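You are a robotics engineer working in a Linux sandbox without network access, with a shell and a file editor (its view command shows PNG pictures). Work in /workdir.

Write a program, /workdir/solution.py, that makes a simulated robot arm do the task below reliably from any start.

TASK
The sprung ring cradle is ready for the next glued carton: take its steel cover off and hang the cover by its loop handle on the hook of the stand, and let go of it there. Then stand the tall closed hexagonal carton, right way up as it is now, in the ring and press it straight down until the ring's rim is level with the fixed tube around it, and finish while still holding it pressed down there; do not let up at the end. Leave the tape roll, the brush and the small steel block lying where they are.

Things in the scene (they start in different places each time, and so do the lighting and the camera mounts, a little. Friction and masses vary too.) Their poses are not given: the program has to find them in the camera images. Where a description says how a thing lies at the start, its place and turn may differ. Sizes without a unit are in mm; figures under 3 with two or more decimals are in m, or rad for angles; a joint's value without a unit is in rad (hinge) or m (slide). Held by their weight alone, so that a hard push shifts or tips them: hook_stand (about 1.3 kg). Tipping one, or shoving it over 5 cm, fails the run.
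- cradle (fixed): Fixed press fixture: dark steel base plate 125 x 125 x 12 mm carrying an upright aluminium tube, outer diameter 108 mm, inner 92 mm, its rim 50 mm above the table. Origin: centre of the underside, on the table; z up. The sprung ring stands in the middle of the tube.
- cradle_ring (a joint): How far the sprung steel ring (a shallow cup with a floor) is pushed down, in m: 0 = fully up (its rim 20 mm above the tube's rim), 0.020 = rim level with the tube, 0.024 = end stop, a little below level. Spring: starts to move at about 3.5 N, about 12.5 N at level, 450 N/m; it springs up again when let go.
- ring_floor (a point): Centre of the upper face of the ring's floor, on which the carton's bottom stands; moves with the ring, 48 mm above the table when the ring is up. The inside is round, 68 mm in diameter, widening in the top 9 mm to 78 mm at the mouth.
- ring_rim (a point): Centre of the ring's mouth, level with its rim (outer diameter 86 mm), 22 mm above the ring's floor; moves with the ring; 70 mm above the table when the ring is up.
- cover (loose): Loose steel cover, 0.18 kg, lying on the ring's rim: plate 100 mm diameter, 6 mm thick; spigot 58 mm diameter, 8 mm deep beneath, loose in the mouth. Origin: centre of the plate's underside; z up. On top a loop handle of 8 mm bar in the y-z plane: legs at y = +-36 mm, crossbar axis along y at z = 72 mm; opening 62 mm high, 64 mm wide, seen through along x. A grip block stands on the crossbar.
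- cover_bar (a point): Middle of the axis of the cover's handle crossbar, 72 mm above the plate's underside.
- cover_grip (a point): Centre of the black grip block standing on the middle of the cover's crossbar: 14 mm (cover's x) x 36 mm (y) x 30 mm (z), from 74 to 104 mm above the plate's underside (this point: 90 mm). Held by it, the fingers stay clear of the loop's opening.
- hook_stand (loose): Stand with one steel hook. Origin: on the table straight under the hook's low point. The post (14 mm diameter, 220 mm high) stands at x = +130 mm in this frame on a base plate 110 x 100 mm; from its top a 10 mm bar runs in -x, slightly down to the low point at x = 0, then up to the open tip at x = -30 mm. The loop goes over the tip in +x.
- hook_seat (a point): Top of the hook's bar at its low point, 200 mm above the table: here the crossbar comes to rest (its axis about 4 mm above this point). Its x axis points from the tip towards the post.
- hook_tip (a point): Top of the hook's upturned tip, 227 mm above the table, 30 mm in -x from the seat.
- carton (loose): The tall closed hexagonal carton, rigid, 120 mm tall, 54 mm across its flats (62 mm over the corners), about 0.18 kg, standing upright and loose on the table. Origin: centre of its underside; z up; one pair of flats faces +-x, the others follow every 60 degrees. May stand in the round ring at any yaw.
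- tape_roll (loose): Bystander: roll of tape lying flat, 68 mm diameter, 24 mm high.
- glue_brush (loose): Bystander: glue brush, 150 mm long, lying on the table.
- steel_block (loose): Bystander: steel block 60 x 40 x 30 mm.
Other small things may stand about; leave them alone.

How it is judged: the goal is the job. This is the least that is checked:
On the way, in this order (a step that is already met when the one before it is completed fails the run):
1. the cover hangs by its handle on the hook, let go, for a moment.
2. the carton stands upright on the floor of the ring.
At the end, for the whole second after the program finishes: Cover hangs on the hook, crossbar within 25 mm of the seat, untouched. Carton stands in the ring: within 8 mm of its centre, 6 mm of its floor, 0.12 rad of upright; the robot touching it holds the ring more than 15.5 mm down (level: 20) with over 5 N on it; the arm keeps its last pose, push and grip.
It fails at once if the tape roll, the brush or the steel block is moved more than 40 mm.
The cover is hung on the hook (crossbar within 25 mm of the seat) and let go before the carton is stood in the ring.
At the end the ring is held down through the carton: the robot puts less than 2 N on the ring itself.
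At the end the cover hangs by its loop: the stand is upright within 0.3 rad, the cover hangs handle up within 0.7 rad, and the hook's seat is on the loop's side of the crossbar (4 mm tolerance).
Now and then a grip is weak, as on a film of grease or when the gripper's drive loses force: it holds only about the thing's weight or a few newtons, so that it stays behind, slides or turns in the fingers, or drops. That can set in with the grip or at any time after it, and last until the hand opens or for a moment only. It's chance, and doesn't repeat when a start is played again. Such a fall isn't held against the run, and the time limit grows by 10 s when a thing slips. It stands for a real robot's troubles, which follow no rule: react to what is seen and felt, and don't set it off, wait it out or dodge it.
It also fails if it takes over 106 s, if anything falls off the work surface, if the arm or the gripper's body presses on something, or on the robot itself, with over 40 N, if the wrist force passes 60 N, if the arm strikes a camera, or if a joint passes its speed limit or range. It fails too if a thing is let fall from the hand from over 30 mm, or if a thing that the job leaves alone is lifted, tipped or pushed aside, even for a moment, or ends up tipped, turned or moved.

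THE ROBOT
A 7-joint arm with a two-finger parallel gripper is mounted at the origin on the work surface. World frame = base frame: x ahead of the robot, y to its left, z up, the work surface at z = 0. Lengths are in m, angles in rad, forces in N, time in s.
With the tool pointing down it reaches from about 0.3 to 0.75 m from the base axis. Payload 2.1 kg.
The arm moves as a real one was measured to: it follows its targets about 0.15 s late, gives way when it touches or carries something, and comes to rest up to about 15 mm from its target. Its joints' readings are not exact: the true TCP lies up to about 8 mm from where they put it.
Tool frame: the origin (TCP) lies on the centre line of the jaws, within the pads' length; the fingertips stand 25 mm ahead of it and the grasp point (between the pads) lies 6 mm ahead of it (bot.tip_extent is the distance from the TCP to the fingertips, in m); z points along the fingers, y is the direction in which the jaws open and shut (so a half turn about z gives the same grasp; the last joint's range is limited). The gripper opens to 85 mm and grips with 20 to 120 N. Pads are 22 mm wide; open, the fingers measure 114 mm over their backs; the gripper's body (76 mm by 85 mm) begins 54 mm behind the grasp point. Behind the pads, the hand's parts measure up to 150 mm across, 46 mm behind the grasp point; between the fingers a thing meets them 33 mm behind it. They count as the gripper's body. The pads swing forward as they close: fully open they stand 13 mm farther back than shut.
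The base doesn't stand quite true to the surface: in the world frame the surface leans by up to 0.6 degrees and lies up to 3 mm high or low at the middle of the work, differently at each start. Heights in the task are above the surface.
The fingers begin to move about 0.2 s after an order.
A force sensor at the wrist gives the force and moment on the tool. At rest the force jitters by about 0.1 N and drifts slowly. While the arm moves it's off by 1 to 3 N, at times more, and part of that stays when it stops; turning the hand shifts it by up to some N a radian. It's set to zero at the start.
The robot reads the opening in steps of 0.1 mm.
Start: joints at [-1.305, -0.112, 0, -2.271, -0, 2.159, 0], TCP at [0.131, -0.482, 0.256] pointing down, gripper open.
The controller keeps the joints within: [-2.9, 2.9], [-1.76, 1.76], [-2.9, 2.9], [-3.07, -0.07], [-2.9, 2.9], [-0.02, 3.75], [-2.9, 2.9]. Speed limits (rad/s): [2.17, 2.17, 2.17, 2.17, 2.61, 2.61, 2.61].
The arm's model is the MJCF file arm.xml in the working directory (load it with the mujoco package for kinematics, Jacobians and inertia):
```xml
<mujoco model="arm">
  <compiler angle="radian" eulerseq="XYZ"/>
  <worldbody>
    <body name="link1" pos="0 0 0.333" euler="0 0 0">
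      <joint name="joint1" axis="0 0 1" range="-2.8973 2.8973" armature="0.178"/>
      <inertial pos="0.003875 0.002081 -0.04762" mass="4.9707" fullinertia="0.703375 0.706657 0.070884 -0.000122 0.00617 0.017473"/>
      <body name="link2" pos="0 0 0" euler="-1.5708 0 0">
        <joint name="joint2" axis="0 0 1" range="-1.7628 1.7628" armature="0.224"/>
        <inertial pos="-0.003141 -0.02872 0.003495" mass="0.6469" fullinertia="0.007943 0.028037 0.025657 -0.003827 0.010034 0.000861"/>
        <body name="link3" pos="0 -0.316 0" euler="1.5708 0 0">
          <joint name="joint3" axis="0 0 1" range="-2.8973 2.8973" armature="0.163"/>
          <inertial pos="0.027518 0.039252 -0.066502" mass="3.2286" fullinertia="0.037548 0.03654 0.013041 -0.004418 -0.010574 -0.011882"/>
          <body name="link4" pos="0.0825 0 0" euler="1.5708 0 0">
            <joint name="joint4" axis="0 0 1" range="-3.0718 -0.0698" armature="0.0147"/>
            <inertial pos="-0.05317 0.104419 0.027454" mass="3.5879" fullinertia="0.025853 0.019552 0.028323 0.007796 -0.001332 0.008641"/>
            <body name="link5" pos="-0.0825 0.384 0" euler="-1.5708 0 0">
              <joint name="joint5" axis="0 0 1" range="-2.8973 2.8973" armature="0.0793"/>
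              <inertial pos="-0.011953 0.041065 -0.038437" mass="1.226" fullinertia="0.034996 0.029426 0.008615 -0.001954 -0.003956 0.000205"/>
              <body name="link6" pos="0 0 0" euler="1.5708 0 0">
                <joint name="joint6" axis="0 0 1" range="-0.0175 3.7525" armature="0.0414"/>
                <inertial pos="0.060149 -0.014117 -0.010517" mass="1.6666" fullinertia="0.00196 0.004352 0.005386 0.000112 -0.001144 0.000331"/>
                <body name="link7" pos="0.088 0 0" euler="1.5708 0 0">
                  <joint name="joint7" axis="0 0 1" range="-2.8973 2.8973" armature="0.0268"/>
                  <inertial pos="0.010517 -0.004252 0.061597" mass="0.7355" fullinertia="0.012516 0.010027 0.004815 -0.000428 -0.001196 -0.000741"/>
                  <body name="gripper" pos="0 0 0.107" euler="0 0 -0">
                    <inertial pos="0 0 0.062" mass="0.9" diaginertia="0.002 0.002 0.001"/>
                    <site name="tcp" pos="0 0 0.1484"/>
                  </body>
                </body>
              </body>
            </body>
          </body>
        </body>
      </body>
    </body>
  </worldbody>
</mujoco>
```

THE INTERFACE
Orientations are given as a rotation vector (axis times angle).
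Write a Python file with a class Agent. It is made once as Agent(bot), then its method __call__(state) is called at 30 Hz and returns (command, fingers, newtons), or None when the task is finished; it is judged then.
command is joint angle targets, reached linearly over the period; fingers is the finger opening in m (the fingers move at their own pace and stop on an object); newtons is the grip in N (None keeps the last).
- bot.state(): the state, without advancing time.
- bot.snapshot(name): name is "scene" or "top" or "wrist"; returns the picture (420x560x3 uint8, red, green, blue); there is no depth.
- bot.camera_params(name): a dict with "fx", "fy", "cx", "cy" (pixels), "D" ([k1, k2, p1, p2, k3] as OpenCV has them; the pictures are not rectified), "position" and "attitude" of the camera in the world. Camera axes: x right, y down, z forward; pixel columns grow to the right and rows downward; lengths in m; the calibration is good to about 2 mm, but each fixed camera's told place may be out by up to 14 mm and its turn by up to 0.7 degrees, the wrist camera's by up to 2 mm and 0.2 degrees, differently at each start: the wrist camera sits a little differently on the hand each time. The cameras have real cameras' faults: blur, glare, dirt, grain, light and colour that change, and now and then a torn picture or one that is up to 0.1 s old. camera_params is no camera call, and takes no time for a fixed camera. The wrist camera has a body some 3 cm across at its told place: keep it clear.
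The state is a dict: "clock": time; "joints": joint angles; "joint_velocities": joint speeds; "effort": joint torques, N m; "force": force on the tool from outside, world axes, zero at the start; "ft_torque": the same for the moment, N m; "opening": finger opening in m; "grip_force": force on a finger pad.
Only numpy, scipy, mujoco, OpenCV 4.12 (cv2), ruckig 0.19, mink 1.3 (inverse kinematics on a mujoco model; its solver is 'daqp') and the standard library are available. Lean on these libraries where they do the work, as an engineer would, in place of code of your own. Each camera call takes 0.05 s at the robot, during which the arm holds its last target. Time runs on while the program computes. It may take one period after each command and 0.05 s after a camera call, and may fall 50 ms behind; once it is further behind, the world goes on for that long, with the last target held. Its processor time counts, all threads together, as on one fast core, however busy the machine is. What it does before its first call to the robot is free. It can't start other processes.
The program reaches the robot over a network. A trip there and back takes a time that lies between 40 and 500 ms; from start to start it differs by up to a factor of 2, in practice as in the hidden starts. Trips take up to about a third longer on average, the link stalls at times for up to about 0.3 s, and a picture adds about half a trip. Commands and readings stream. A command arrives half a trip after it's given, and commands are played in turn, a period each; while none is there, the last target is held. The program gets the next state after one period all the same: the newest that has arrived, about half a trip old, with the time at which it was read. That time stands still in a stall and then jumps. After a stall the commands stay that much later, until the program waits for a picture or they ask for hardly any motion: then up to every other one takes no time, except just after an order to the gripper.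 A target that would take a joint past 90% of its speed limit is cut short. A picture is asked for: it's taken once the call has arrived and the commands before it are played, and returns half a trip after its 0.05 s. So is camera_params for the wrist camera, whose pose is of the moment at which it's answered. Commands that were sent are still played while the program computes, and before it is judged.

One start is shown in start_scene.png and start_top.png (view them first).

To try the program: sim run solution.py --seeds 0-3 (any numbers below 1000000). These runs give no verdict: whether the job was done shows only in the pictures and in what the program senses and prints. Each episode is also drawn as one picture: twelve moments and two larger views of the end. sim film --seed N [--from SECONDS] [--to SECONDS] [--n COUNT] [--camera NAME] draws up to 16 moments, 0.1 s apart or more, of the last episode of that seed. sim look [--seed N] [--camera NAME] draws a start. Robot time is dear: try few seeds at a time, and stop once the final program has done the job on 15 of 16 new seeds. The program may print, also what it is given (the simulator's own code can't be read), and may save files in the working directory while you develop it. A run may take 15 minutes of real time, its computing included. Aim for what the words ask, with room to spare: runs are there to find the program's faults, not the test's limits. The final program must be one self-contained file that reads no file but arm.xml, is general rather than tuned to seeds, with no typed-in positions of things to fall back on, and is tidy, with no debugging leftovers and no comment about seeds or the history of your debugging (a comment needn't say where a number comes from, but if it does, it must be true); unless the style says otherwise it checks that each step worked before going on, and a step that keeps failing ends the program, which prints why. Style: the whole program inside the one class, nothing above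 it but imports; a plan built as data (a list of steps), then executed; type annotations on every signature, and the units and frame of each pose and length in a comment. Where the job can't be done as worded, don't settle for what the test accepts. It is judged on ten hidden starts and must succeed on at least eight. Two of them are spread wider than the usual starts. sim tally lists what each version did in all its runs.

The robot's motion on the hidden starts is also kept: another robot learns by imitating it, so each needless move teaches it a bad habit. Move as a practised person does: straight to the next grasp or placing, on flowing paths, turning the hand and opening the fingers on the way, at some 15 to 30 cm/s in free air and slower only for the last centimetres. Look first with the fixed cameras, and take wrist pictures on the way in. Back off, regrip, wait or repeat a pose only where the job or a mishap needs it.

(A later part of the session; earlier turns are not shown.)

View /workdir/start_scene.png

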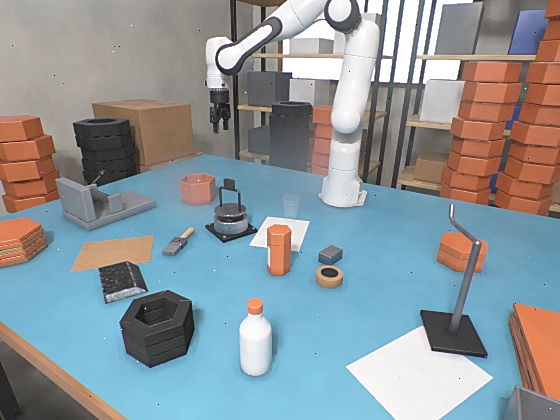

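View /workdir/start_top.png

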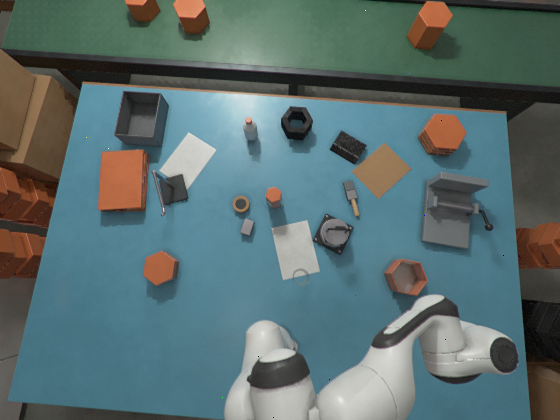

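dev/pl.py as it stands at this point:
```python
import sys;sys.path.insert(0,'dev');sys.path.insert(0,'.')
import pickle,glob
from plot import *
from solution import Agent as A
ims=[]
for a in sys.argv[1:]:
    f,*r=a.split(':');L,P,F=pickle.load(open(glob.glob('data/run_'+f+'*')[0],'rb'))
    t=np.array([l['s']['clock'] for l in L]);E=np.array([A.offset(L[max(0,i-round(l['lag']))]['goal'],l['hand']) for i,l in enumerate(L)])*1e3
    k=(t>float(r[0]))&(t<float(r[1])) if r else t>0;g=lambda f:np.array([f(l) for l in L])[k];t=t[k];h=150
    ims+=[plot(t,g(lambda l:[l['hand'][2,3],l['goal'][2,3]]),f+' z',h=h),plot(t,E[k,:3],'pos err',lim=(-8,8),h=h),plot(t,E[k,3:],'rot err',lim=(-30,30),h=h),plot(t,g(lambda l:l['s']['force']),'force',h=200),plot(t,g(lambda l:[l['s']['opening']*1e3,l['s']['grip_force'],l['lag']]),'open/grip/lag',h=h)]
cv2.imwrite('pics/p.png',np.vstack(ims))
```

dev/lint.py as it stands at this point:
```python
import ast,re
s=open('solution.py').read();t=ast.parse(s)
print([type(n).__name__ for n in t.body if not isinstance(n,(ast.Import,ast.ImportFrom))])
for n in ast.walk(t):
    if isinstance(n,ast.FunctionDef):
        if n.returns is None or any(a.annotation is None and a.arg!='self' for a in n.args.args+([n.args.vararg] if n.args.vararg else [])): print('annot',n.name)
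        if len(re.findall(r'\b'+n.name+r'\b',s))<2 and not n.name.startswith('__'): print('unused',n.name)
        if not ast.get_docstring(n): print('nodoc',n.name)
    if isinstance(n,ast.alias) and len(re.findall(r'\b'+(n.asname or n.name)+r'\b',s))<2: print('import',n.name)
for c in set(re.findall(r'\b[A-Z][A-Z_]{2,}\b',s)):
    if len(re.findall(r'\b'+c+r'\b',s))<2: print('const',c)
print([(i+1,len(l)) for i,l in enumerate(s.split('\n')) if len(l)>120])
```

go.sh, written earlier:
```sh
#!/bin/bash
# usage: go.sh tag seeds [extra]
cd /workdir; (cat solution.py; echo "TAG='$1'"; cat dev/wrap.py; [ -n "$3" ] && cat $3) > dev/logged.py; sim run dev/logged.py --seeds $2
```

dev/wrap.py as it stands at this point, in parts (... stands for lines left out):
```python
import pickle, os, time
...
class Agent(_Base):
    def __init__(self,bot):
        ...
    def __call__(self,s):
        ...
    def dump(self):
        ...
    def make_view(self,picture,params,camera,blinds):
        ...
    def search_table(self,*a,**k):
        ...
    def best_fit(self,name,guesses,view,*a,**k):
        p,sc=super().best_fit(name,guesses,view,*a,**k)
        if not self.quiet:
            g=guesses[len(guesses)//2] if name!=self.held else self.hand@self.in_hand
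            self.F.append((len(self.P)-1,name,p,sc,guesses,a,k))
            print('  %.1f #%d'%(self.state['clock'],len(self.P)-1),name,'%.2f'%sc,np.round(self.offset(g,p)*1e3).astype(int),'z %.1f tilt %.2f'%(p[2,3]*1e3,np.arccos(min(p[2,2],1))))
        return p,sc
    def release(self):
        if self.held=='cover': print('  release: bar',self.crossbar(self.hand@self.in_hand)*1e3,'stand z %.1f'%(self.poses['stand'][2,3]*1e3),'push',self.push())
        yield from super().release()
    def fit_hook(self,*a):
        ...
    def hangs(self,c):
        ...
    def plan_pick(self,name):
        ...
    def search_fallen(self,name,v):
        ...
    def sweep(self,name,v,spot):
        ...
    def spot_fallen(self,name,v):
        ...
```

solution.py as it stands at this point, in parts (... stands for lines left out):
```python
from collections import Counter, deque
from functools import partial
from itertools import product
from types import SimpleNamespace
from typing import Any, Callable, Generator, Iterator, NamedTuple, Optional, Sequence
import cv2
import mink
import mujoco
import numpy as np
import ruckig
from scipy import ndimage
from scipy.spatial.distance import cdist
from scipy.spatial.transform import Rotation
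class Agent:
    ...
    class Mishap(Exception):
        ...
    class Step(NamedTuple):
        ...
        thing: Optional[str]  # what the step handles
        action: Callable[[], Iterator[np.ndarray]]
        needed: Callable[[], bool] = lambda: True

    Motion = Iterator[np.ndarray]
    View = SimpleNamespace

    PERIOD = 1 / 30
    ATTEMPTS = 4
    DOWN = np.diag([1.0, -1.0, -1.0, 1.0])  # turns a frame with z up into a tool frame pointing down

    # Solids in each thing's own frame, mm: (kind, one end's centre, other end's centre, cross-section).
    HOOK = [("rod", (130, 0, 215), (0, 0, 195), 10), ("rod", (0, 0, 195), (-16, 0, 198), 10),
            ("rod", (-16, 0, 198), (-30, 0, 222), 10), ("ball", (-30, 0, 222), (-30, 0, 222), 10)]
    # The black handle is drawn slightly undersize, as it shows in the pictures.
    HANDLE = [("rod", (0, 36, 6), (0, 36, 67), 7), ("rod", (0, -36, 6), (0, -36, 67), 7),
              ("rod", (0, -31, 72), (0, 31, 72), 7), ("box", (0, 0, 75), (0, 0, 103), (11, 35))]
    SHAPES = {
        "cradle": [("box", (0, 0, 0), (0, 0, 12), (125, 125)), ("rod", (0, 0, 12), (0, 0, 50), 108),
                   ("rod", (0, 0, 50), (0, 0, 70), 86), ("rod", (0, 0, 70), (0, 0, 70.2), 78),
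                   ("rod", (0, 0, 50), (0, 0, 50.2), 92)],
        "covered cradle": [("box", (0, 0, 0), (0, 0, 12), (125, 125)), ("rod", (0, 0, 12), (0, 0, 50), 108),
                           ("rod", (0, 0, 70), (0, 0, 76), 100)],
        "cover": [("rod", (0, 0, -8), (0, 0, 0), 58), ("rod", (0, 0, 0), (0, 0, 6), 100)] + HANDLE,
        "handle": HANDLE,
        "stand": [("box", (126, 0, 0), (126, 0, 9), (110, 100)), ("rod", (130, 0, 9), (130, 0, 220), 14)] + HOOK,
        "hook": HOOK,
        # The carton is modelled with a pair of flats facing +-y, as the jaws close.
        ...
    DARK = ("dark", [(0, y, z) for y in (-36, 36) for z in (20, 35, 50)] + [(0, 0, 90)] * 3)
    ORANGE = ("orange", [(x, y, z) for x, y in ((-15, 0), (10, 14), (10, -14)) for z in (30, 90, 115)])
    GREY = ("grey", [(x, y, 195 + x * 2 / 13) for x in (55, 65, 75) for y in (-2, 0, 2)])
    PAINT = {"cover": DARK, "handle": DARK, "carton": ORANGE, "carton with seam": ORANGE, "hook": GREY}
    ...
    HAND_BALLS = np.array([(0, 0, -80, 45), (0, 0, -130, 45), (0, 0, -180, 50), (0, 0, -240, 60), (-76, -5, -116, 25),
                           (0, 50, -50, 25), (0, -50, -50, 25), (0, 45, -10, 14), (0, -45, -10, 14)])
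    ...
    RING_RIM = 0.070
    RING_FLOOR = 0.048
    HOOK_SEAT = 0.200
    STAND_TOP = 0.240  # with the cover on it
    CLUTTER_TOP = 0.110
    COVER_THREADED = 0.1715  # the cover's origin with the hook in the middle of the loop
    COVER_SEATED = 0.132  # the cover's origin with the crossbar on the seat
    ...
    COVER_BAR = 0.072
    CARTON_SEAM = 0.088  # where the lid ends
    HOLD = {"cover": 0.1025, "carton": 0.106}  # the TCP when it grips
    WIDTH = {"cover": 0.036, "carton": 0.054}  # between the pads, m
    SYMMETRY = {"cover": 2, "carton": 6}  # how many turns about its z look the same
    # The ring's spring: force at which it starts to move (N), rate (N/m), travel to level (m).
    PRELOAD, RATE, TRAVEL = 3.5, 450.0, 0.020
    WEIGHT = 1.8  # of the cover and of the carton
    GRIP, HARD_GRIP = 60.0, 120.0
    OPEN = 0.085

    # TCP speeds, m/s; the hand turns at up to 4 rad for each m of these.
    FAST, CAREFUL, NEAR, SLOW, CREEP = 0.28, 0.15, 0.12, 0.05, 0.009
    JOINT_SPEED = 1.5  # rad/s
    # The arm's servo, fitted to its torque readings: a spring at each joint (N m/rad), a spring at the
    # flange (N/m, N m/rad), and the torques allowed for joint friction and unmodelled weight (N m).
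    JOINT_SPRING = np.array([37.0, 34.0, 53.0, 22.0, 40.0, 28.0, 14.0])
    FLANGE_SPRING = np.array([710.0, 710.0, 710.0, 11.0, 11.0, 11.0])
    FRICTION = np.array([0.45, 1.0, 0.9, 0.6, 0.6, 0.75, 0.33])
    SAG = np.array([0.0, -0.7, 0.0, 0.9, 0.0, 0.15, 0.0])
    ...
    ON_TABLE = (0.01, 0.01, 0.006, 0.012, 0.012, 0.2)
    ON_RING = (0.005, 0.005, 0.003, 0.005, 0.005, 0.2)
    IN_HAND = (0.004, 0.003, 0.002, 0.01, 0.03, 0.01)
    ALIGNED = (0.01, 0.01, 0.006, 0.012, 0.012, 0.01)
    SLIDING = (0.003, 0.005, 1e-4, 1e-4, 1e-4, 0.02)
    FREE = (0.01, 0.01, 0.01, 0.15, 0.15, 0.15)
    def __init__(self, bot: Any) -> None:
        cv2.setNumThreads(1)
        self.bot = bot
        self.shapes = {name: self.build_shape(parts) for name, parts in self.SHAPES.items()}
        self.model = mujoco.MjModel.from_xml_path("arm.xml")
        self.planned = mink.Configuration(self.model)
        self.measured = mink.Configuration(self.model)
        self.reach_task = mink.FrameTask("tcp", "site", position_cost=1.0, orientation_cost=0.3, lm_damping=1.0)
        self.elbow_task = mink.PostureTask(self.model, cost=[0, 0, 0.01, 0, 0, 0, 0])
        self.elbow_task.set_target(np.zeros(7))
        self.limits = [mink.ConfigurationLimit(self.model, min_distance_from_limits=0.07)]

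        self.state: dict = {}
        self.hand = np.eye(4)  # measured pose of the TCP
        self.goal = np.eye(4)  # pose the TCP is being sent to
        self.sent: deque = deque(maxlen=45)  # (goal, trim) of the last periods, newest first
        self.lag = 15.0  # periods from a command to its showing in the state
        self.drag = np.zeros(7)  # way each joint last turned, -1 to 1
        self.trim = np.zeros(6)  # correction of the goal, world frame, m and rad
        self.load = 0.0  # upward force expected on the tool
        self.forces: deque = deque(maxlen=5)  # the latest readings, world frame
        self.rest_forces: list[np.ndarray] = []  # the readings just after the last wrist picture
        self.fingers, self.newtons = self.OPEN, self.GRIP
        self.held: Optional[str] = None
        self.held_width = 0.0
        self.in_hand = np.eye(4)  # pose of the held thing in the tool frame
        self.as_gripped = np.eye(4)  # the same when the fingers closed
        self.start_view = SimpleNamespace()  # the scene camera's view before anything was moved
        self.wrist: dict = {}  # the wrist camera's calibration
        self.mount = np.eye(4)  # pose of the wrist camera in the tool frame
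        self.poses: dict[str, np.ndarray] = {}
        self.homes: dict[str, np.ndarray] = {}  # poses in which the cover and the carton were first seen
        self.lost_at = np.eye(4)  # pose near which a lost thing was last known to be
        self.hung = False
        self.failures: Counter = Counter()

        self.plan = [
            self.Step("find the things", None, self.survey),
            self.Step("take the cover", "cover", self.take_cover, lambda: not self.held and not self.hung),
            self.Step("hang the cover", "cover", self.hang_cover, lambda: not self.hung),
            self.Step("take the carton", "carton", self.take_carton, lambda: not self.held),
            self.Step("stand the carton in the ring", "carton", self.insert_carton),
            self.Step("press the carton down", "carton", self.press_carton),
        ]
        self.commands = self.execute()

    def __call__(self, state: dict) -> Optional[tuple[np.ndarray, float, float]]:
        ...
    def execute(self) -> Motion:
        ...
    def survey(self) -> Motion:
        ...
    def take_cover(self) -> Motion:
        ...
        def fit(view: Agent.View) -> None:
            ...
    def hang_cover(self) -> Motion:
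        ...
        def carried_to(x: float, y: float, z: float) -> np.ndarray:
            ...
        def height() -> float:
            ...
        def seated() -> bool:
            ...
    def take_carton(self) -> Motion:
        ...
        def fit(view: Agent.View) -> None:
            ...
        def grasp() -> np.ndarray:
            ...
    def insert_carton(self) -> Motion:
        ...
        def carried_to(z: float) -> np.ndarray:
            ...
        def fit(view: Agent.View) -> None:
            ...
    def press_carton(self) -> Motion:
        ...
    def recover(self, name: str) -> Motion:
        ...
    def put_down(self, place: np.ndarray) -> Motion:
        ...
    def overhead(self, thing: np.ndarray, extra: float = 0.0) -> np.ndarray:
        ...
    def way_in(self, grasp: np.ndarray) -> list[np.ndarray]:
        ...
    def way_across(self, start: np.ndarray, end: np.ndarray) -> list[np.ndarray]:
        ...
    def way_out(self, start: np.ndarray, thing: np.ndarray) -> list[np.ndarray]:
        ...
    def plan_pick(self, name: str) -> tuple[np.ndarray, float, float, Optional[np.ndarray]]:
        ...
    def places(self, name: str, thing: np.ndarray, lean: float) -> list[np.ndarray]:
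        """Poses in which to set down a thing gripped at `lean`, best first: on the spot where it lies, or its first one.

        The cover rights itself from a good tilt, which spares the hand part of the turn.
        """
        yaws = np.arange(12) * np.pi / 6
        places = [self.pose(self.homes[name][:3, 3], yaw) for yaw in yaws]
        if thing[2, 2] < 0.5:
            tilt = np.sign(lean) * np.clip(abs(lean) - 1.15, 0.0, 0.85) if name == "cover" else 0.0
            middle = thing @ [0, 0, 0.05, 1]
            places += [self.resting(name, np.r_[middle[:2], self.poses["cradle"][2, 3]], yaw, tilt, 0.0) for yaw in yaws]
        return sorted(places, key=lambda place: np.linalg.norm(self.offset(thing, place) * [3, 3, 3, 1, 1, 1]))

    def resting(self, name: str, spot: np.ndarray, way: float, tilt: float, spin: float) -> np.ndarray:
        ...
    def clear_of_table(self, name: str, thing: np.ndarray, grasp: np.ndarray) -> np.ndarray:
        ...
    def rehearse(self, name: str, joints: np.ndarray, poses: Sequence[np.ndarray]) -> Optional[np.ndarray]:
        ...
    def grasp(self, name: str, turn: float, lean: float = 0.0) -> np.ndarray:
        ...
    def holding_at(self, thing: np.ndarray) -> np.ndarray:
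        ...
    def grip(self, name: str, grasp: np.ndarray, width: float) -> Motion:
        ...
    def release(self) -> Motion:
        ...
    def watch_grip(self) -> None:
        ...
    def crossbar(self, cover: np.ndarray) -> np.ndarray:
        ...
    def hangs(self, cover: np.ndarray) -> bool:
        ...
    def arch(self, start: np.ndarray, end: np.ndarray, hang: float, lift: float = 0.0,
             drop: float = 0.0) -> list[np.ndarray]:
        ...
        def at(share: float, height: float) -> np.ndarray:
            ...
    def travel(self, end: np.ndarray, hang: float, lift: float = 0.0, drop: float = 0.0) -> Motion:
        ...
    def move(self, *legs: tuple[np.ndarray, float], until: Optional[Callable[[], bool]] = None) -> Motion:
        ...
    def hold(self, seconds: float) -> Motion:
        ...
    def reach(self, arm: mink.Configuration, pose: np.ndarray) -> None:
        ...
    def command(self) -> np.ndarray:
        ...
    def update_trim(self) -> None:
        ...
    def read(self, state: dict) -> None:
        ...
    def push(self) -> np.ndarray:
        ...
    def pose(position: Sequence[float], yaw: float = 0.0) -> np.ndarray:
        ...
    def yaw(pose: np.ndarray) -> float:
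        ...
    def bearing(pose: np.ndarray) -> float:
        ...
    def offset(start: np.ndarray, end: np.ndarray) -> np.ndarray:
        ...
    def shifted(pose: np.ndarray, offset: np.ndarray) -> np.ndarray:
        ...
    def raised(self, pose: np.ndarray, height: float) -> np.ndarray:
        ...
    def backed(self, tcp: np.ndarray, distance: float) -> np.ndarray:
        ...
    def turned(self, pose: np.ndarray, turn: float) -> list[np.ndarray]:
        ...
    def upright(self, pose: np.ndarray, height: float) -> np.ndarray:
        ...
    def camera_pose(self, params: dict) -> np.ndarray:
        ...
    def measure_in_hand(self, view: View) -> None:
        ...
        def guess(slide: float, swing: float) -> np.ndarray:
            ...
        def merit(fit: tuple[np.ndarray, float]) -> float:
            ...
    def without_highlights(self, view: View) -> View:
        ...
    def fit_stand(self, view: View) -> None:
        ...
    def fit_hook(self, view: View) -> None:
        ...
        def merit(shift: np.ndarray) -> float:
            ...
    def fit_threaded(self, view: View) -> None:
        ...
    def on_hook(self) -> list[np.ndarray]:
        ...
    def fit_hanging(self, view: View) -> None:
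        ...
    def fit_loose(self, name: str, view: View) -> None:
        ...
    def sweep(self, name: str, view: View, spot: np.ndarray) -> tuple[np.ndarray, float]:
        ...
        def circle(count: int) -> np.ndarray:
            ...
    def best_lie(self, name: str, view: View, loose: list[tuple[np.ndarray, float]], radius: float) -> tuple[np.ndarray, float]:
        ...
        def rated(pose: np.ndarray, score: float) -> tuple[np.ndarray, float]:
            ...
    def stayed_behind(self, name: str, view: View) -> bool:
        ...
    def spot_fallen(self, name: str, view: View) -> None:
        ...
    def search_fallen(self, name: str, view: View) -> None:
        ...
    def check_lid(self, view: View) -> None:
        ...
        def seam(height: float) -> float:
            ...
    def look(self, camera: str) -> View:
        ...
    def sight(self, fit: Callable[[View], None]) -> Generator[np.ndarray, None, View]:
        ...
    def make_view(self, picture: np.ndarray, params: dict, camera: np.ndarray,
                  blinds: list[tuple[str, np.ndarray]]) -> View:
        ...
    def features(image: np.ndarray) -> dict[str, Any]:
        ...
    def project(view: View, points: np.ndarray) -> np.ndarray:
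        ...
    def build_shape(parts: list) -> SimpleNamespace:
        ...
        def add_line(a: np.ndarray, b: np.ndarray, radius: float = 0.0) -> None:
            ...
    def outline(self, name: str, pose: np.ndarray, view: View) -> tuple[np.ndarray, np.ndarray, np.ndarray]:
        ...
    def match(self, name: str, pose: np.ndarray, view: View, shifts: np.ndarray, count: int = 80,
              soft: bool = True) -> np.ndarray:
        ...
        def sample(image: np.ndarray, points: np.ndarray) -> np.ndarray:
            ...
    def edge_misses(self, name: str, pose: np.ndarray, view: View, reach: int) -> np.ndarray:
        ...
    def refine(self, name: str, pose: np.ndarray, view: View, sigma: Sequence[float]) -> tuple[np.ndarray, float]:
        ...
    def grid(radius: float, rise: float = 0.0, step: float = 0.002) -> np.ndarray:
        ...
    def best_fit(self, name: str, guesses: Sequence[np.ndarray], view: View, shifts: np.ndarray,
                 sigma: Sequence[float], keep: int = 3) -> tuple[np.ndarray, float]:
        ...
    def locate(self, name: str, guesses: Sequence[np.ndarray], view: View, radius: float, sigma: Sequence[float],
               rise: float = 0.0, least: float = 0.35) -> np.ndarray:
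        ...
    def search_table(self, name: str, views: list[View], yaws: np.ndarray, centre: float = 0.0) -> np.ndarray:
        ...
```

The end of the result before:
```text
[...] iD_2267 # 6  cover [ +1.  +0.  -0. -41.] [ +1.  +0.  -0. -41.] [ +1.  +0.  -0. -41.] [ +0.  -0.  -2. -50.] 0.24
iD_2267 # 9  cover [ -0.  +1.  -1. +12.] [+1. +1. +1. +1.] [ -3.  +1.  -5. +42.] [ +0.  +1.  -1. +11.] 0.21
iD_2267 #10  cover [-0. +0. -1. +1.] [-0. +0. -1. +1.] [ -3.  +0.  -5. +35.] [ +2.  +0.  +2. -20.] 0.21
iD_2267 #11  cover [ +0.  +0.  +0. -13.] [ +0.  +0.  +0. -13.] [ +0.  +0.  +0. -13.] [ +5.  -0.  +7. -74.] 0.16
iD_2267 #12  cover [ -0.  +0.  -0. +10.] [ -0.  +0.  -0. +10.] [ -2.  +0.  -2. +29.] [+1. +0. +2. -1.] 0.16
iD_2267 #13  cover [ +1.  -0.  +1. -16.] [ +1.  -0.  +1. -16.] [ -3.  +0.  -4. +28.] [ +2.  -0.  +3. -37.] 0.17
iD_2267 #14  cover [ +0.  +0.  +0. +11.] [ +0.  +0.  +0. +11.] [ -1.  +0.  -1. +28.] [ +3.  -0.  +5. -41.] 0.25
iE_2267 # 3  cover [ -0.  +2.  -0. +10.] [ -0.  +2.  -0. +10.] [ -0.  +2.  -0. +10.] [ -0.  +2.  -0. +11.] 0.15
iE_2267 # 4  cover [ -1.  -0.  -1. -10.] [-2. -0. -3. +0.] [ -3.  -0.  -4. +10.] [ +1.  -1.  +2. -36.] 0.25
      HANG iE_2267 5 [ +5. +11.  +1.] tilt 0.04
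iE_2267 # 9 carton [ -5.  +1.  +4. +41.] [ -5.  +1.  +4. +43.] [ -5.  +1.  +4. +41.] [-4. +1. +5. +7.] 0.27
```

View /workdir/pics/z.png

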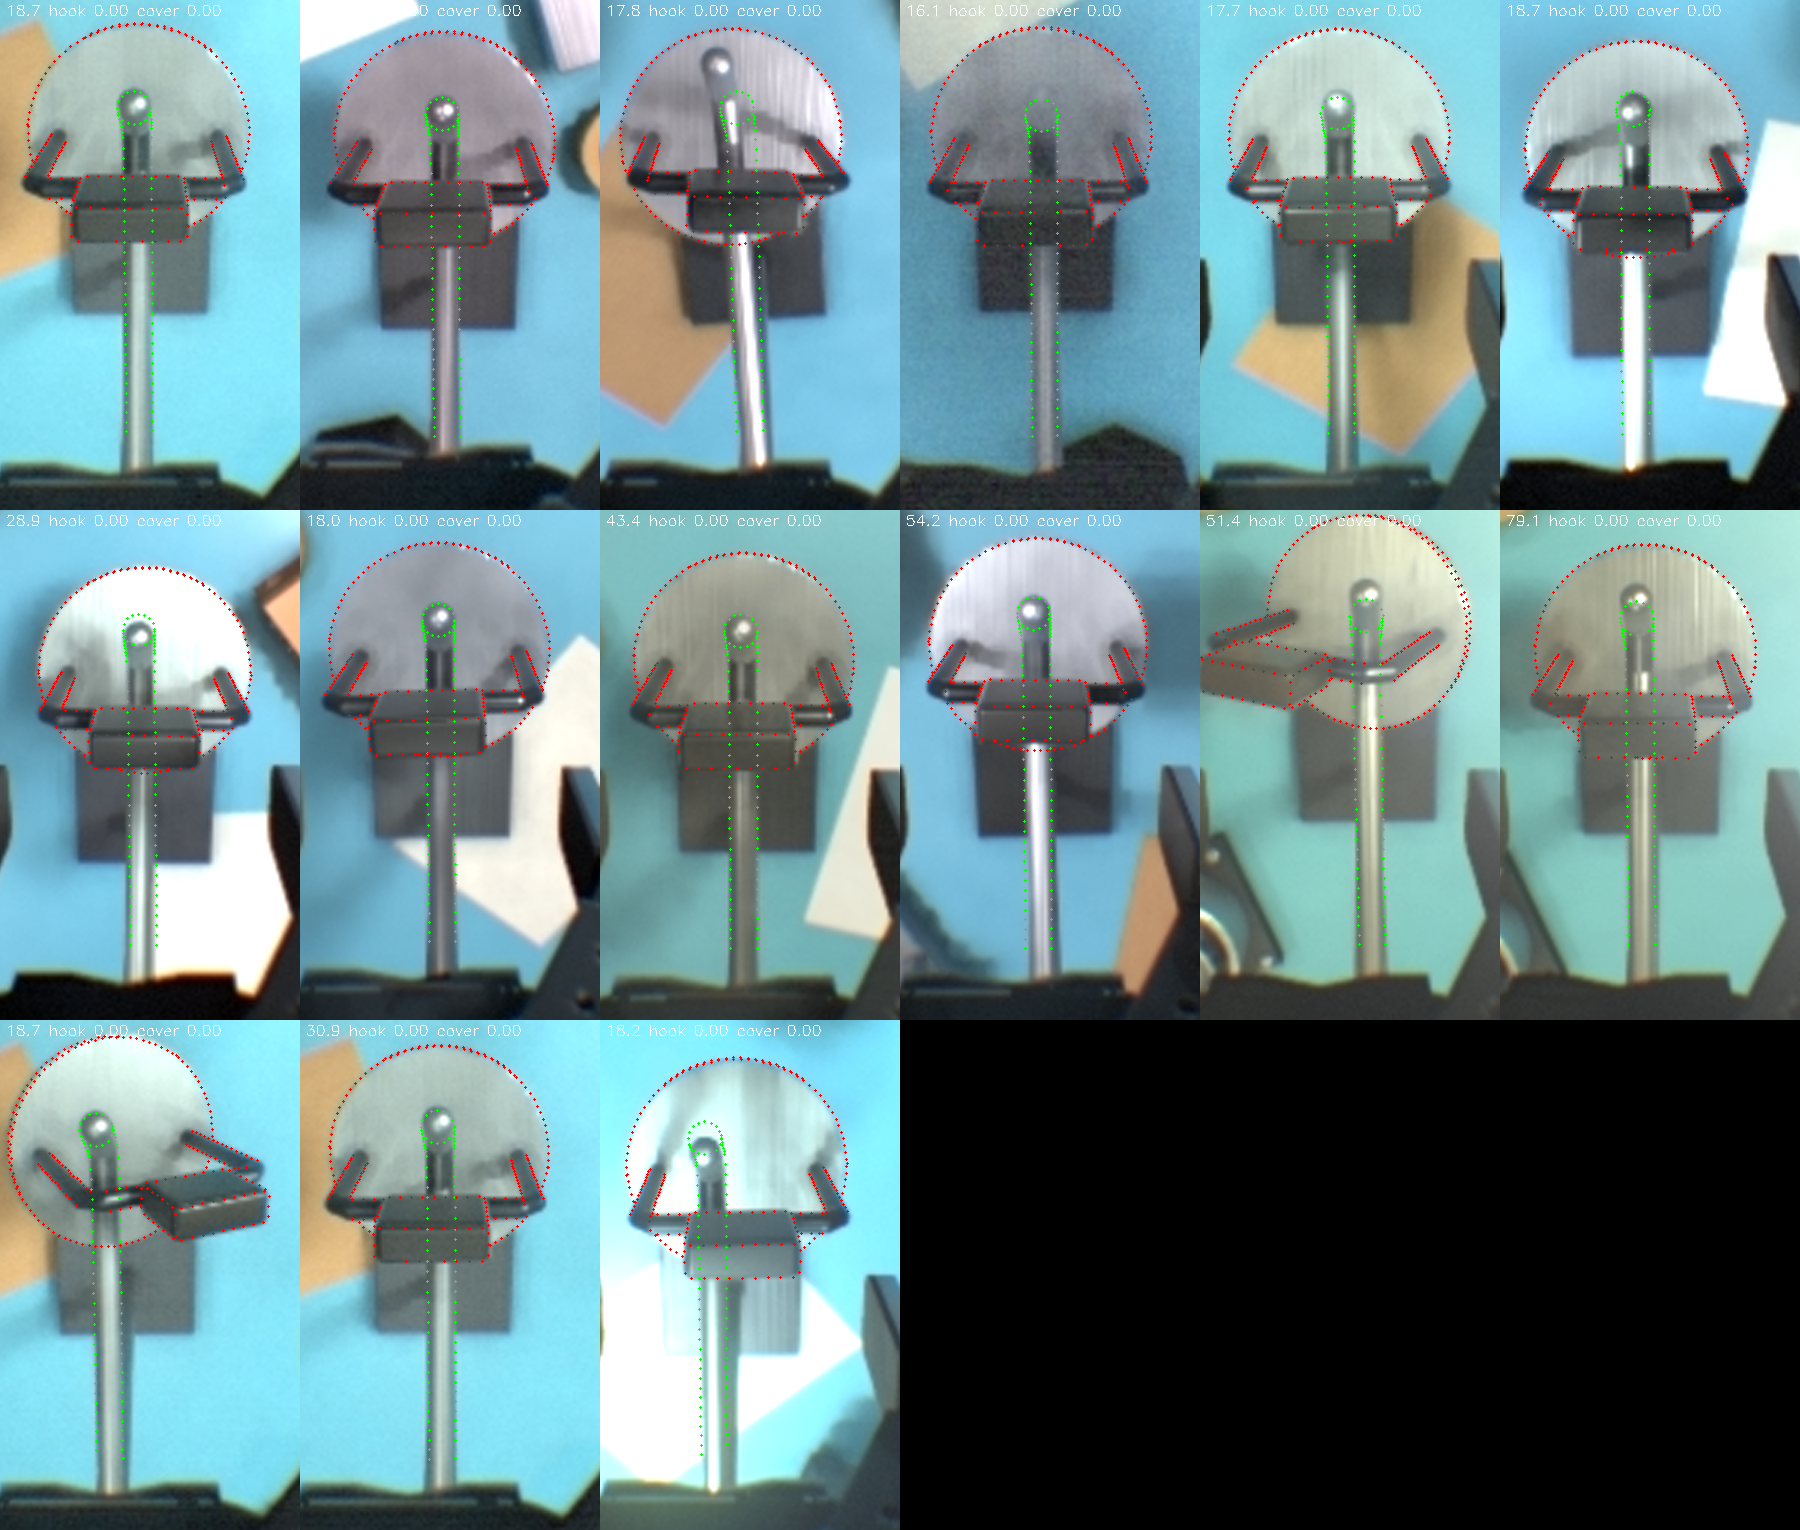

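```bash
cd /workdir && python - <<'E'
s=open('dev/wrap.py').read()
s=s.replace("    def release(self):",'''    def measure_in_hand(self,v):
        self.quiet=True
        try: super().measure_in_hand(v)
        finally: self.quiet=False
        self.F.append((len(self.P)-1,self.held,self.hand@self.in_hand,0))
        print('  #%d in hand'%(len(self.P)-1),np.round(self.offset(np.eye(4),self.in_hand@np.linalg.inv(self.as_gripped))*1e3).astype(int),'grip %.0f'%self.state['grip_force'])
    def release(self):''',1)
open('dev/wrap.py','w').write(s)
E
dev/go.sh iF 7 dev/f_E.py
```

```text
seed 7: ran (55.38 s, 4.52 s of it while the program computed)
  peaks (forces smoothed over 0.04 s; joint_speed as a share of its limit): {'wrist_N': 11.16, 'joint_speed': 0.38}
  printed:
      0.0 #1 cover 0.71 [ -2   8   0   0   0 977] z 70.0 tilt 0.00
      5.4 #2 covered cradle 0.75 [  6 -15   4 -13   0 -24] z 4.1 tilt 0.01
      5.4 #2 handle 0.79 [-1  1 -3 -3  1 -2] z 71.0 tilt 0.00
      #3 in hand [-1  2  0 -1 17  0] grip 62
      11.0 #3 stand 0.65 [4 1 6 4 6 0] z 9.9 tilt 0.01
      #4 in hand [ 0  1  0 -2 -9  0] grip 62
      #4 hook [-0.   4.7  0.   0.   0.   5.3] stand z 7.0
      INJECT askew
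      release: bar [ 4.1 -0.4 -0. ] stand z 8.3 push [0.  0.  1.7]
      18.1 #5 cover 0.66 [  10   -3   -7 -306 -139   -6] z 132.9 tilt 0.34
      #5 hook [  0.  -10.2   0.    0.    0.   -3.1] stand z 8.3
      hangs? [  7.1  27.9 -11.5]
    18.1 s: could not hang the cover: it hangs askew or off the seat
      18.1 #6 handle 0.77 [-6 22 -1  0  0  0] z 70.5 tilt 0.00
      18.1 #6 handle -0.27 [  7  -7   0   0   0 -27] z 70.5 tilt 0.00
      18.1 #6 cover -0.05 [   -3    41    -2   126     7 -1261] z 72.4 tilt 0.12
      18.1 #6 cover 0.68 [  -4   13   -5 -367 -164   -4] z 135.2 tilt 0.40
      #6 scene: 0.46 [271. 335.] t0.4 | 0.25 [437. 395.] t0.4 | 0.10 [302. 481.] t2.1 | 0.02 [526. 179.] t2.0 |
      #7 found cover 0.71 [528.2 368.  133.2] tilt 0.50
      hangs? [  6.   26.9 -15.8]
      pick: turn 0.00 lean 0.00 hand tilt 0.50 yaw 0.39 None
      23.6 #8 cover 0.62 [1 3 4 8 9 1] z 137.4 tilt 0.49
      #9 in hand [ -2   1   1   4 -10   2] grip 61
      #9 hook [ 0.  -0.4  0.   0.   0.  10.8] stand z 8.3
      release: bar [ 4.5 -0.7 -0. ] stand z 7.8 push [-0.2 -0.   1.7]
      31.5 #10 cover 0.66 [ 6  1  0  7 -1 -1] z 139.4 tilt 0.01
      #10 hook [ 0.  -0.5  0.   0.   0.   2.5] stand z 7.8
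      hangs? [ 5.7 -1.6 -0.4]
      34.5 #11 carton 0.73 [  8   7  -3  -3  -6 -25] z 1.3 tilt 0.01
      INJECT drop carton 36.6
    37.5 s: could not stand the carton in the ring: the carton slipped out of the fingers
      38.3 #12 carton 0.78 [-18  12   0   3   3   0] z 1.3 tilt 0.00
      38.3 #12 carton 0.77 [  0  -1   0   0   1 -27] z 1.3 tilt 0.00
      40.7 #13 carton 0.76 [  1  -2   0  -4  -8 -26] z 1.6 tilt 0.01
      #14 in hand [-4  1  0  3 -1 -1] grip 65
      46.1 #14 cradle 0.80 [ -1   1   0 -10  -9  18] z 1.8 tilt 0.01
      INJECT offset
    Done: the cover hangs on the hook and the carton holds the ring down.
      end: push [ 0.   2.1 13.2] depth 23.8 lag 17 grip 66
    data/run_iF_2267_0157.pkl
seed 7 drawn, picture: /workdir/pics/film_38_7.png
1 run
```

```bash
cd /workdir && python dev/pl.py iF_2267:45:55
```

View /workdir/pics/p.png

View /workdir/pics/film_38_7.png

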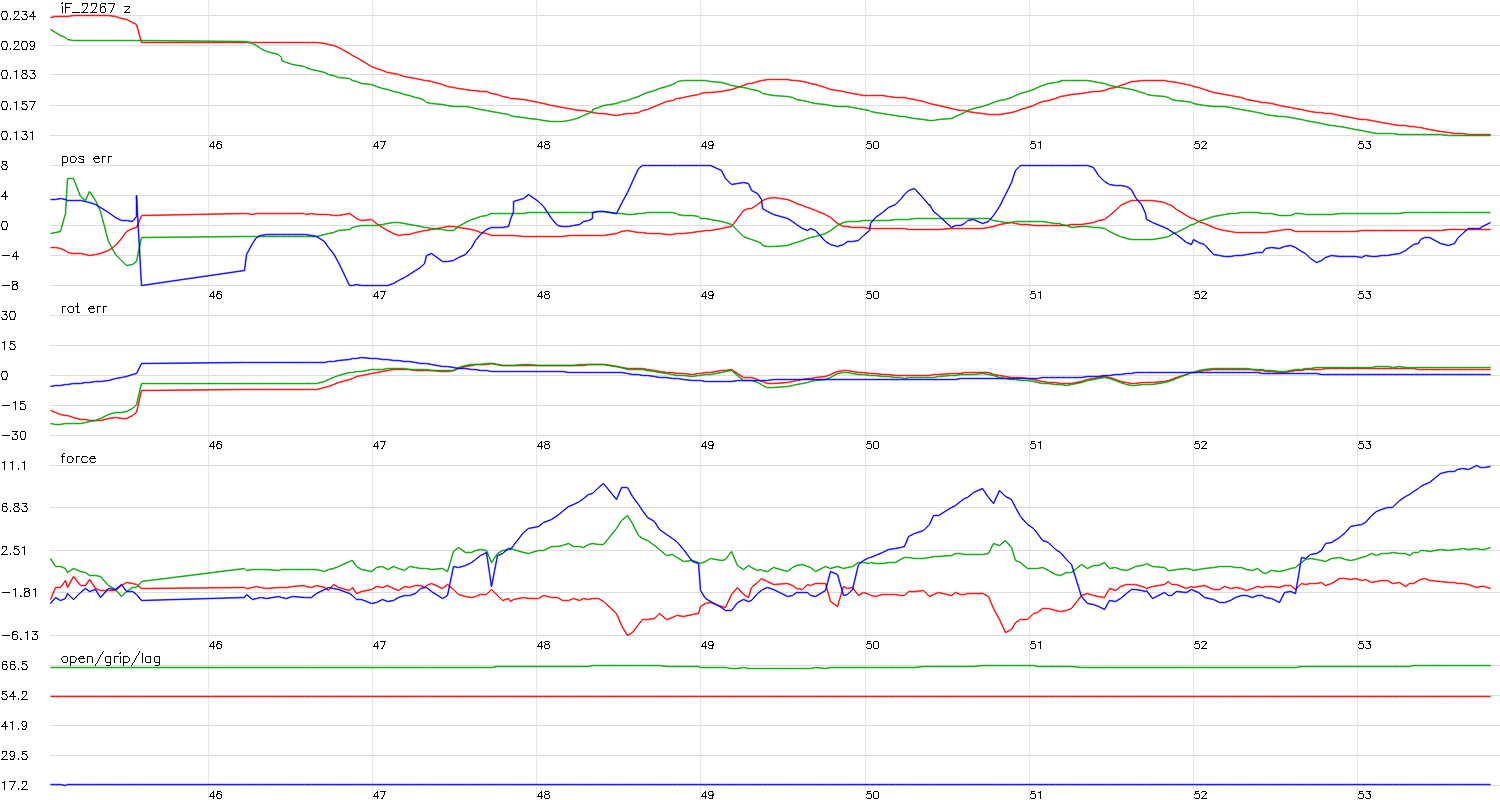

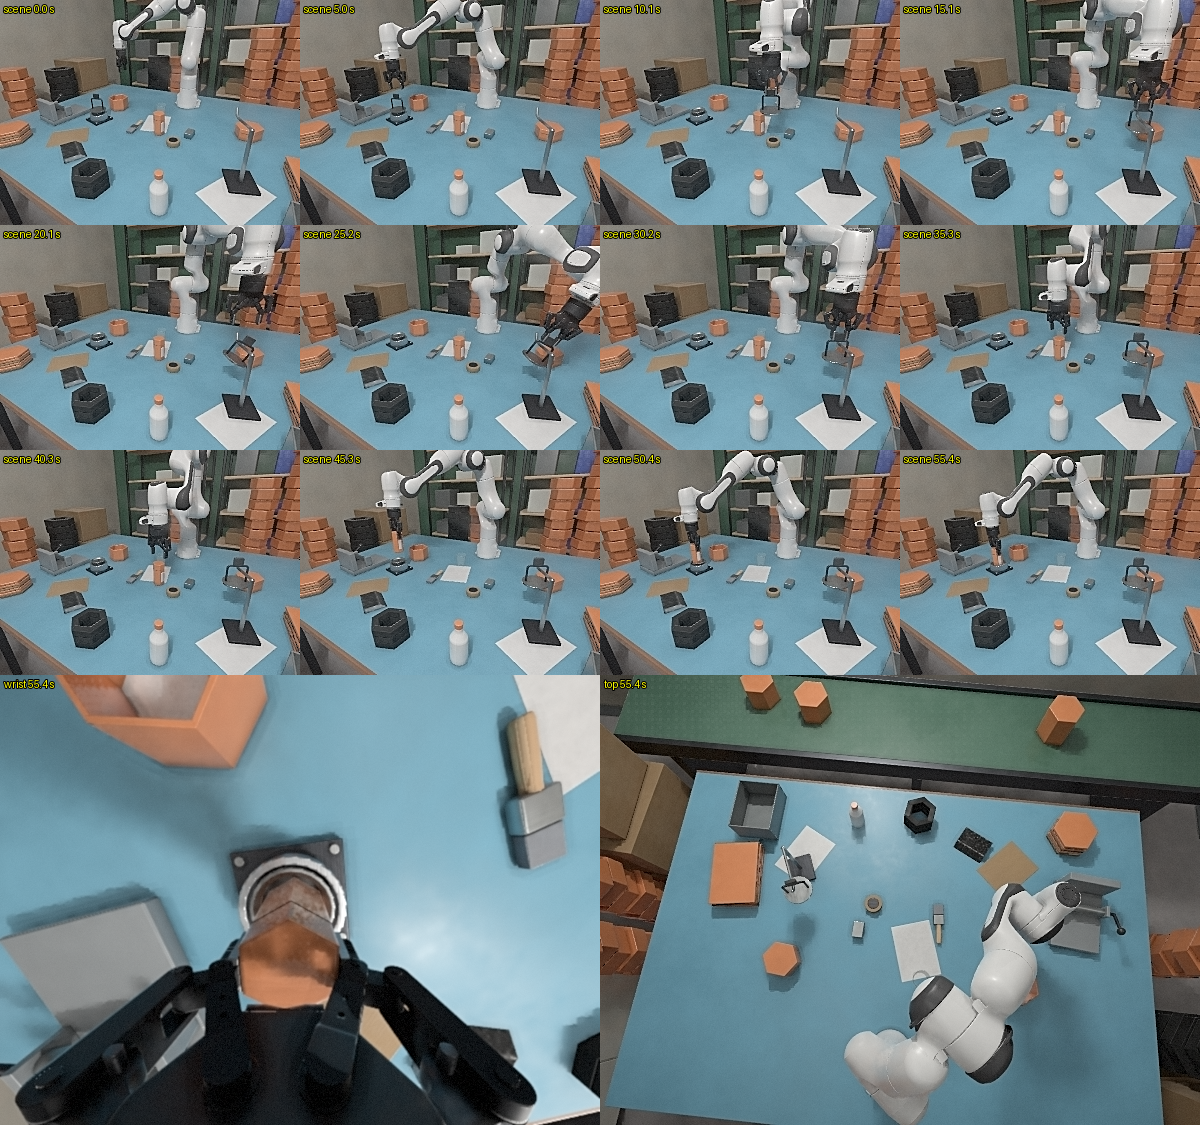

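```bash
cd /workdir && awk 'length>120{print FILENAME": "FNR": "$0}' solution.py; grep -n -A1 -E "def (__init__|__call__|hold|read|pose|yaw|shifted|raised|camera_pose|look|fit|seated|at|guess|circle|add_line|sample)\(" solution.py
```

```text
solution.py: 184:                     todo.insert(0, self.Step(f"recover the {step.thing}", step.thing, partial(self.recover, step.thing)))
solution.py: 217:             cover = self.locate("handle", self.turned(on_ring, np.pi / 2), view, 0.010, self.ON_RING, rise=0.004, least=0.25)
solution.py: 246:             yield from self.travel(beside, hang=self.HOLD["cover"] + 0.008, lift=min(beside[2, 3] - self.goal[2, 3], 0.15))
solution.py: 354:         """Finds a thing that was missed or lost. If it has fallen, takes it up, first standing it upright if need be."""
solution.py: 397:                              (self.holding_at(self.raised(place, -0.025)), self.CREEP), until=lambda: self.push()[2] > 2.5)
solution.py: 436:                 options.append((lean ** 2 + 3.5 * tilt ** 2 + 0.1 * twist + 2 * (not usual), usual, thing, grasp, turn, lean))
solution.py: 448:                 if self.rehearse(name, joints, [hand, *self.way_across(hand, end), end, *self.way_out(end, place)]) is not None:
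solution.py: 453:         """Poses in which to set down a thing gripped at `lean`, best first: on the spot where it lies, or its first one.
solution.py: 462:             places += [self.resting(name, np.r_[middle[:2], self.poses["cradle"][2, 3]], yaw, tilt, 0.0) for yaw in yaws]
solution.py: 493:                 centres = np.vstack([self.HAND_BALLS[:, :3] / 1000 @ pose[:3, :3].T + pose[:3, 3], arm.data.body("link6").xpos])
solution.py: 809:     def best_lie(self, name: str, view: View, loose: list[tuple[np.ndarray, float]], radius: float) -> tuple[np.ndarray, float]:
solution.py: 815:             return pose, score * min(len(self.outline(name, pose, view)[0]) / (0.3 * len(self.shapes[name].points)), 1.0)
solution.py: 985:             mujoco.mj_multiRay(blind.model, blind.data, (view.eye - at[:3, 3]) @ at[:3, :3], (rays @ at[:3, :3]).ravel(),
113:    def __init__(self, bot: Any) -> None:
114-        cv2.setNumThreads(1)
--
159:    def __call__(self, state: dict) -> Optional[tuple[np.ndarray, float, float]]:
160-        self.read(state)
--
208:        def fit(view: Agent.View) -> None:
209-            rough = self.poses["cradle"]
--
236:        def seated() -> bool:
237-            return self.push()[2] > 1.5 and abs(height()) < 0.014
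--
272:        def fit(view: Agent.View) -> None:
273-            guesses = self.turned(self.poses["carton"], np.pi / 6)
--
294:        def fit(view: Agent.View) -> None:
295-            self.measure_in_hand(view)
--
564:        def at(share: float, height: float) -> np.ndarray:
565-            pose = self.shifted(start, share * self.offset(start, end))
--
610:    def hold(self, seconds: float) -> Motion:
611-        for _ in range(round(seconds / self.PERIOD)):
--
656:    def read(self, state: dict) -> None:
657-        self.state = state
--
671:    def pose(position: Sequence[float], yaw: float = 0.0) -> np.ndarray:
672-        cos, sin = np.cos(yaw), np.sin(yaw)
--
676:    def yaw(pose: np.ndarray) -> float:
677-        return float(np.arctan2(pose[1, 0], pose[0, 0]))
--
690:    def shifted(pose: np.ndarray, offset: np.ndarray) -> np.ndarray:
691-        moved = pose.copy()
--
696:    def raised(self, pose: np.ndarray, height: float) -> np.ndarray:
697-        return self.pose([0, 0, height]) @ pose
--
711:    def camera_pose(self, params: dict) -> np.ndarray:
712-        return self.shifted(np.eye(4), np.r_[params["position"], params["attitude"]])
--
718:        def guess(slide: float, swing: float) -> np.ndarray:
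719-            return self.hand @ self.shifted(np.eye(4), np.array([0, 0, slide, 0, swing, 0])) @ self.as_gripped
--
795:        def circle(count: int) -> np.ndarray:
796-            return np.arange(count) * 2 * np.pi / count
--
872:    def look(self, camera: str) -> View:
873-        params = self.bot.camera_params(camera)
--
938:        def add_line(a: np.ndarray, b: np.ndarray, radius: float = 0.0) -> None:
939-            count = round(np.linalg.norm(b - a) / 0.004)
--
995:        def sample(image: np.ndarray, points: np.ndarray) -> np.ndarray:
996-            rays = ((points - view.eye) @ view.lens.T).astype(np.float32)
```

```bash
cd /workdir && python - <<'E'
exec(open('dev/ed.py').read())
rep('''                    todo.insert(0, self.Step(f"recover the {step.thing}", step.thing, partial(self.recover, step.thing)))
        print("Done: the cover hangs on the hook and the carton holds the ring down.")''','''                    recovery = partial(self.recover, step.thing)
                    todo.insert(0, self.Step(f"recover the {step.thing}", step.thing, recovery))
        off_centre = 1000 * abs(self.crossbar(self.poses["cover"])[1])
        print(f"Done: the cover hangs {off_centre:.0f} mm off centre on the hook, "
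              f"and the carton holds the ring down with {self.push()[2]:.1f} N.")''')
rep('''            cover = self.locate("handle", self.turned(on_ring, np.pi / 2), view, 0.010, self.ON_RING, rise=0.004, least=0.25)''',
'''            guesses = self.turned(on_ring, np.pi / 2)
            cover = self.locate("handle", guesses, view, 0.010, self.ON_RING, rise=0.004, least=0.25)''')
rep('''            yield from self.travel(beside, hang=self.HOLD["cover"] + 0.008, lift=min(beside[2, 3] - self.goal[2, 3], 0.15))''',
'''            lift = min(beside[2, 3] - self.goal[2, 3], 0.15)
            yield from self.travel(beside, hang=self.HOLD["cover"] + 0.008, lift=lift)''')
rep("Finds a thing that was missed or lost. If it has fallen, takes it up, first standing it upright if need be.","Finds a missed or lost thing. If it has fallen, takes it up, first standing it upright if need be.")
rep('''self.CREEP), until=lambda: self.push()[2] > 2.5)''','''self.CREEP),
                             until=lambda: self.push()[2] > 2.5)''')
rep('''                options.append((lean ** 2 + 3.5 * tilt ** 2 + 0.1 * twist + 2 * (not usual), usual, thing, grasp, turn, lean))''',
'''                cost = lean ** 2 + 3.5 * tilt ** 2 + 0.1 * twist + 2 * (not usual)
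                options.append((cost, usual, thing, grasp, turn, lean))''')
rep('''                if self.rehearse(name, joints, [hand, *self.way_across(hand, end), end, *self.way_out(end, place)]) is not None:''',
'''                way = [hand, *self.way_across(hand, end), end, *self.way_out(end, place)]
                if self.rehearse(name, joints, way) is not None:''')
rep("best first: on the spot where it lies, or its first one.","best first: where it lies, or where it first was.")
rep('''            middle = thing @ [0, 0, 0.05, 1]
            places += [self.resting(name, np.r_[middle[:2], self.poses["cradle"][2, 3]], yaw, tilt, 0.0) for yaw in yaws]''',
'''            spot = np.r_[(thing @ [0, 0, 0.05, 1])[:2], self.poses["cradle"][2, 3]]
            places += [self.resting(name, spot, yaw, tilt, 0.0) for yaw in yaws]''')
rep('''                centres = np.vstack([self.HAND_BALLS[:, :3] / 1000 @ pose[:3, :3].T + pose[:3, 3], arm.data.body("link6").xpos])''',
'''                centres = np.vstack([self.HAND_BALLS[:, :3] / 1000 @ pose[:3, :3].T + pose[:3, 3],
                                     arm.data.body("link6").xpos])''')
rep('''loose: list[tuple[np.ndarray, float]], radius: float) -> tuple[np.ndarray, float]:''','''loose: list[tuple[np.ndarray, float]],
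                 radius: float) -> tuple[np.ndarray, float]:''')
rep('''            return pose, score * min(len(self.outline(name, pose, view)[0]) / (0.3 * len(self.shapes[name].points)), 1.0)''',
'''            shown = len(self.outline(name, pose, view)[0]) / len(self.shapes[name].points)
            return pose, score * min(shown / 0.3, 1.0)''')
rep('''            mujoco.mj_multiRay(blind.model, blind.data, (view.eye - at[:3, 3]) @ at[:3, :3], (rays @ at[:3, :3]).ravel(),
                               None, 1, -1, geoms, hits, None, len(rays), 10.0)''','''            eye, ways = (view.eye - at[:3, 3]) @ at[:3, :3], (rays @ at[:3, :3]).ravel()  # in the blind's frame
            mujoco.mj_multiRay(blind.model, blind.data, eye, ways, None, 1, -1, geoms, hits, None, len(rays), 10.0)''')
def doc(sig,text,ind=8):
    global s
    i=s.index(sig);j=s.index(':\n',i)+2;s=s[:j]+' '*ind+'"""'+text+'"""\n'+s[j:]
doc('def __call__(','One period: joint targets (rad), finger opening (m) and grip (N), or None when finished.')
doc('def hold(','Stays at the goal.')
doc('def read(','Takes in a state: the force (N, world frame) and the TCP\'s measured pose.')
doc('def pose(position','A pose at `position` (m), turned by `yaw` about z; in the frame of whatever it is multiplied with.')
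doc('def yaw(','Direction of the pose\'s x axis about the vertical.')
doc('def shifted(','The pose moved by a translation and a rotation vector, world frame.')
doc('def raised(','The pose moved straight up by `height` (m).')
doc('def camera_pose(','A camera\'s told pose, world frame.')
doc('def look(','A view from a fixed camera.')
doc('def at(share','TCP pose a share of the way along, at no less than `height` (m, world frame).',12)
doc('def guess(slide','The thing\'s pose after sliding along the tool\'s z (m) and swinging about its y (rad).',12)
doc('def sample(image','The image\'s values at points (world frame), a row per shift.',12)
rep("        self.held_width = 0.0\n","        self.held_width = 0.0  # the fingers' opening when they closed on it, m\n")
rep("        self.poses: dict[str, np.ndarray] = {}\n","        self.poses: dict[str, np.ndarray] = {}  # of the things, as last measured; world frame, m\n")
rep("    WEIGHT = 1.8  # of the cover and of the carton\n    GRIP, HARD_GRIP = 60.0, 120.0\n    OPEN = 0.085\n","    WEIGHT = 1.8  # of the cover and of the carton, N\n    GRIP, HARD_GRIP = 60.0, 120.0  # N\n    OPEN = 0.085  # the fingers' widest opening, m\n")
rep("    PERIOD = 1 / 30\n    ATTEMPTS = 4\n","    PERIOD = 1 / 30  # s\n    ATTEMPTS = 4  # failures of one step that end the program\n")
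save()
E
python dev/lint.py; cp solution.py dev/v2.py; sim run solution.py --seeds 100-103
```

```text
['ClassDef']
nodoc __init__
nodoc fit
nodoc seated
nodoc fit
nodoc fit
nodoc circle
nodoc add_line
const MORPH_ELLIPSE
const MORPH_OPEN
const ZYZ
[]
seed 100: ran (32.6 s, 3.03 s of it while the program computed)
  peaks (forces smoothed over 0.04 s; joint_speed as a share of its limit): {'wrist_N': 11.72, 'joint_speed': 0.32}
  printed:
    Done: the cover hangs 2 mm off centre on the hook, and the carton holds the ring down with 12.9 N.
seed 101: ran (30.83 s, 2.64 s of it while the program computed)
  peaks (forces smoothed over 0.04 s; joint_speed as a share of its limit): {'wrist_N': 11.79, 'joint_speed': 0.42}
  printed:
    Done: the cover hangs 0 mm off centre on the hook, and the carton holds the ring down with 12.8 N.
seed 102: ran (33.14 s, 2.48 s of it while the program computed)
  peaks (forces smoothed over 0.04 s; joint_speed as a share of its limit): {'wrist_N': 11.4, 'joint_speed': 0.49}
  printed:
    Done: the cover hangs 0 mm off centre on the hook, and the carton holds the ring down with 12.8 N.
seed 103: ran (30.04 s, 2.39 s of it while the program computed)
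  peaks (forces smoothed over 0.04 s; joint_speed as a share of its limit): {'wrist_N': 10.87, 'joint_speed': 0.49}
  printed:
    Done: the cover hangs 1 mm off centre on the hook, and the carton holds the ring down with 13.1 N.
seed 100 drawn, picture: /workdir/pics/film_42_100.png
seed 101 drawn, picture: /workdir/pics/film_42_101.png
seed 102 drawn, picture: /workdir/pics/film_42_102.png
seed 103 drawn, picture: /workdir/pics/film_42_103.png
4 run
```

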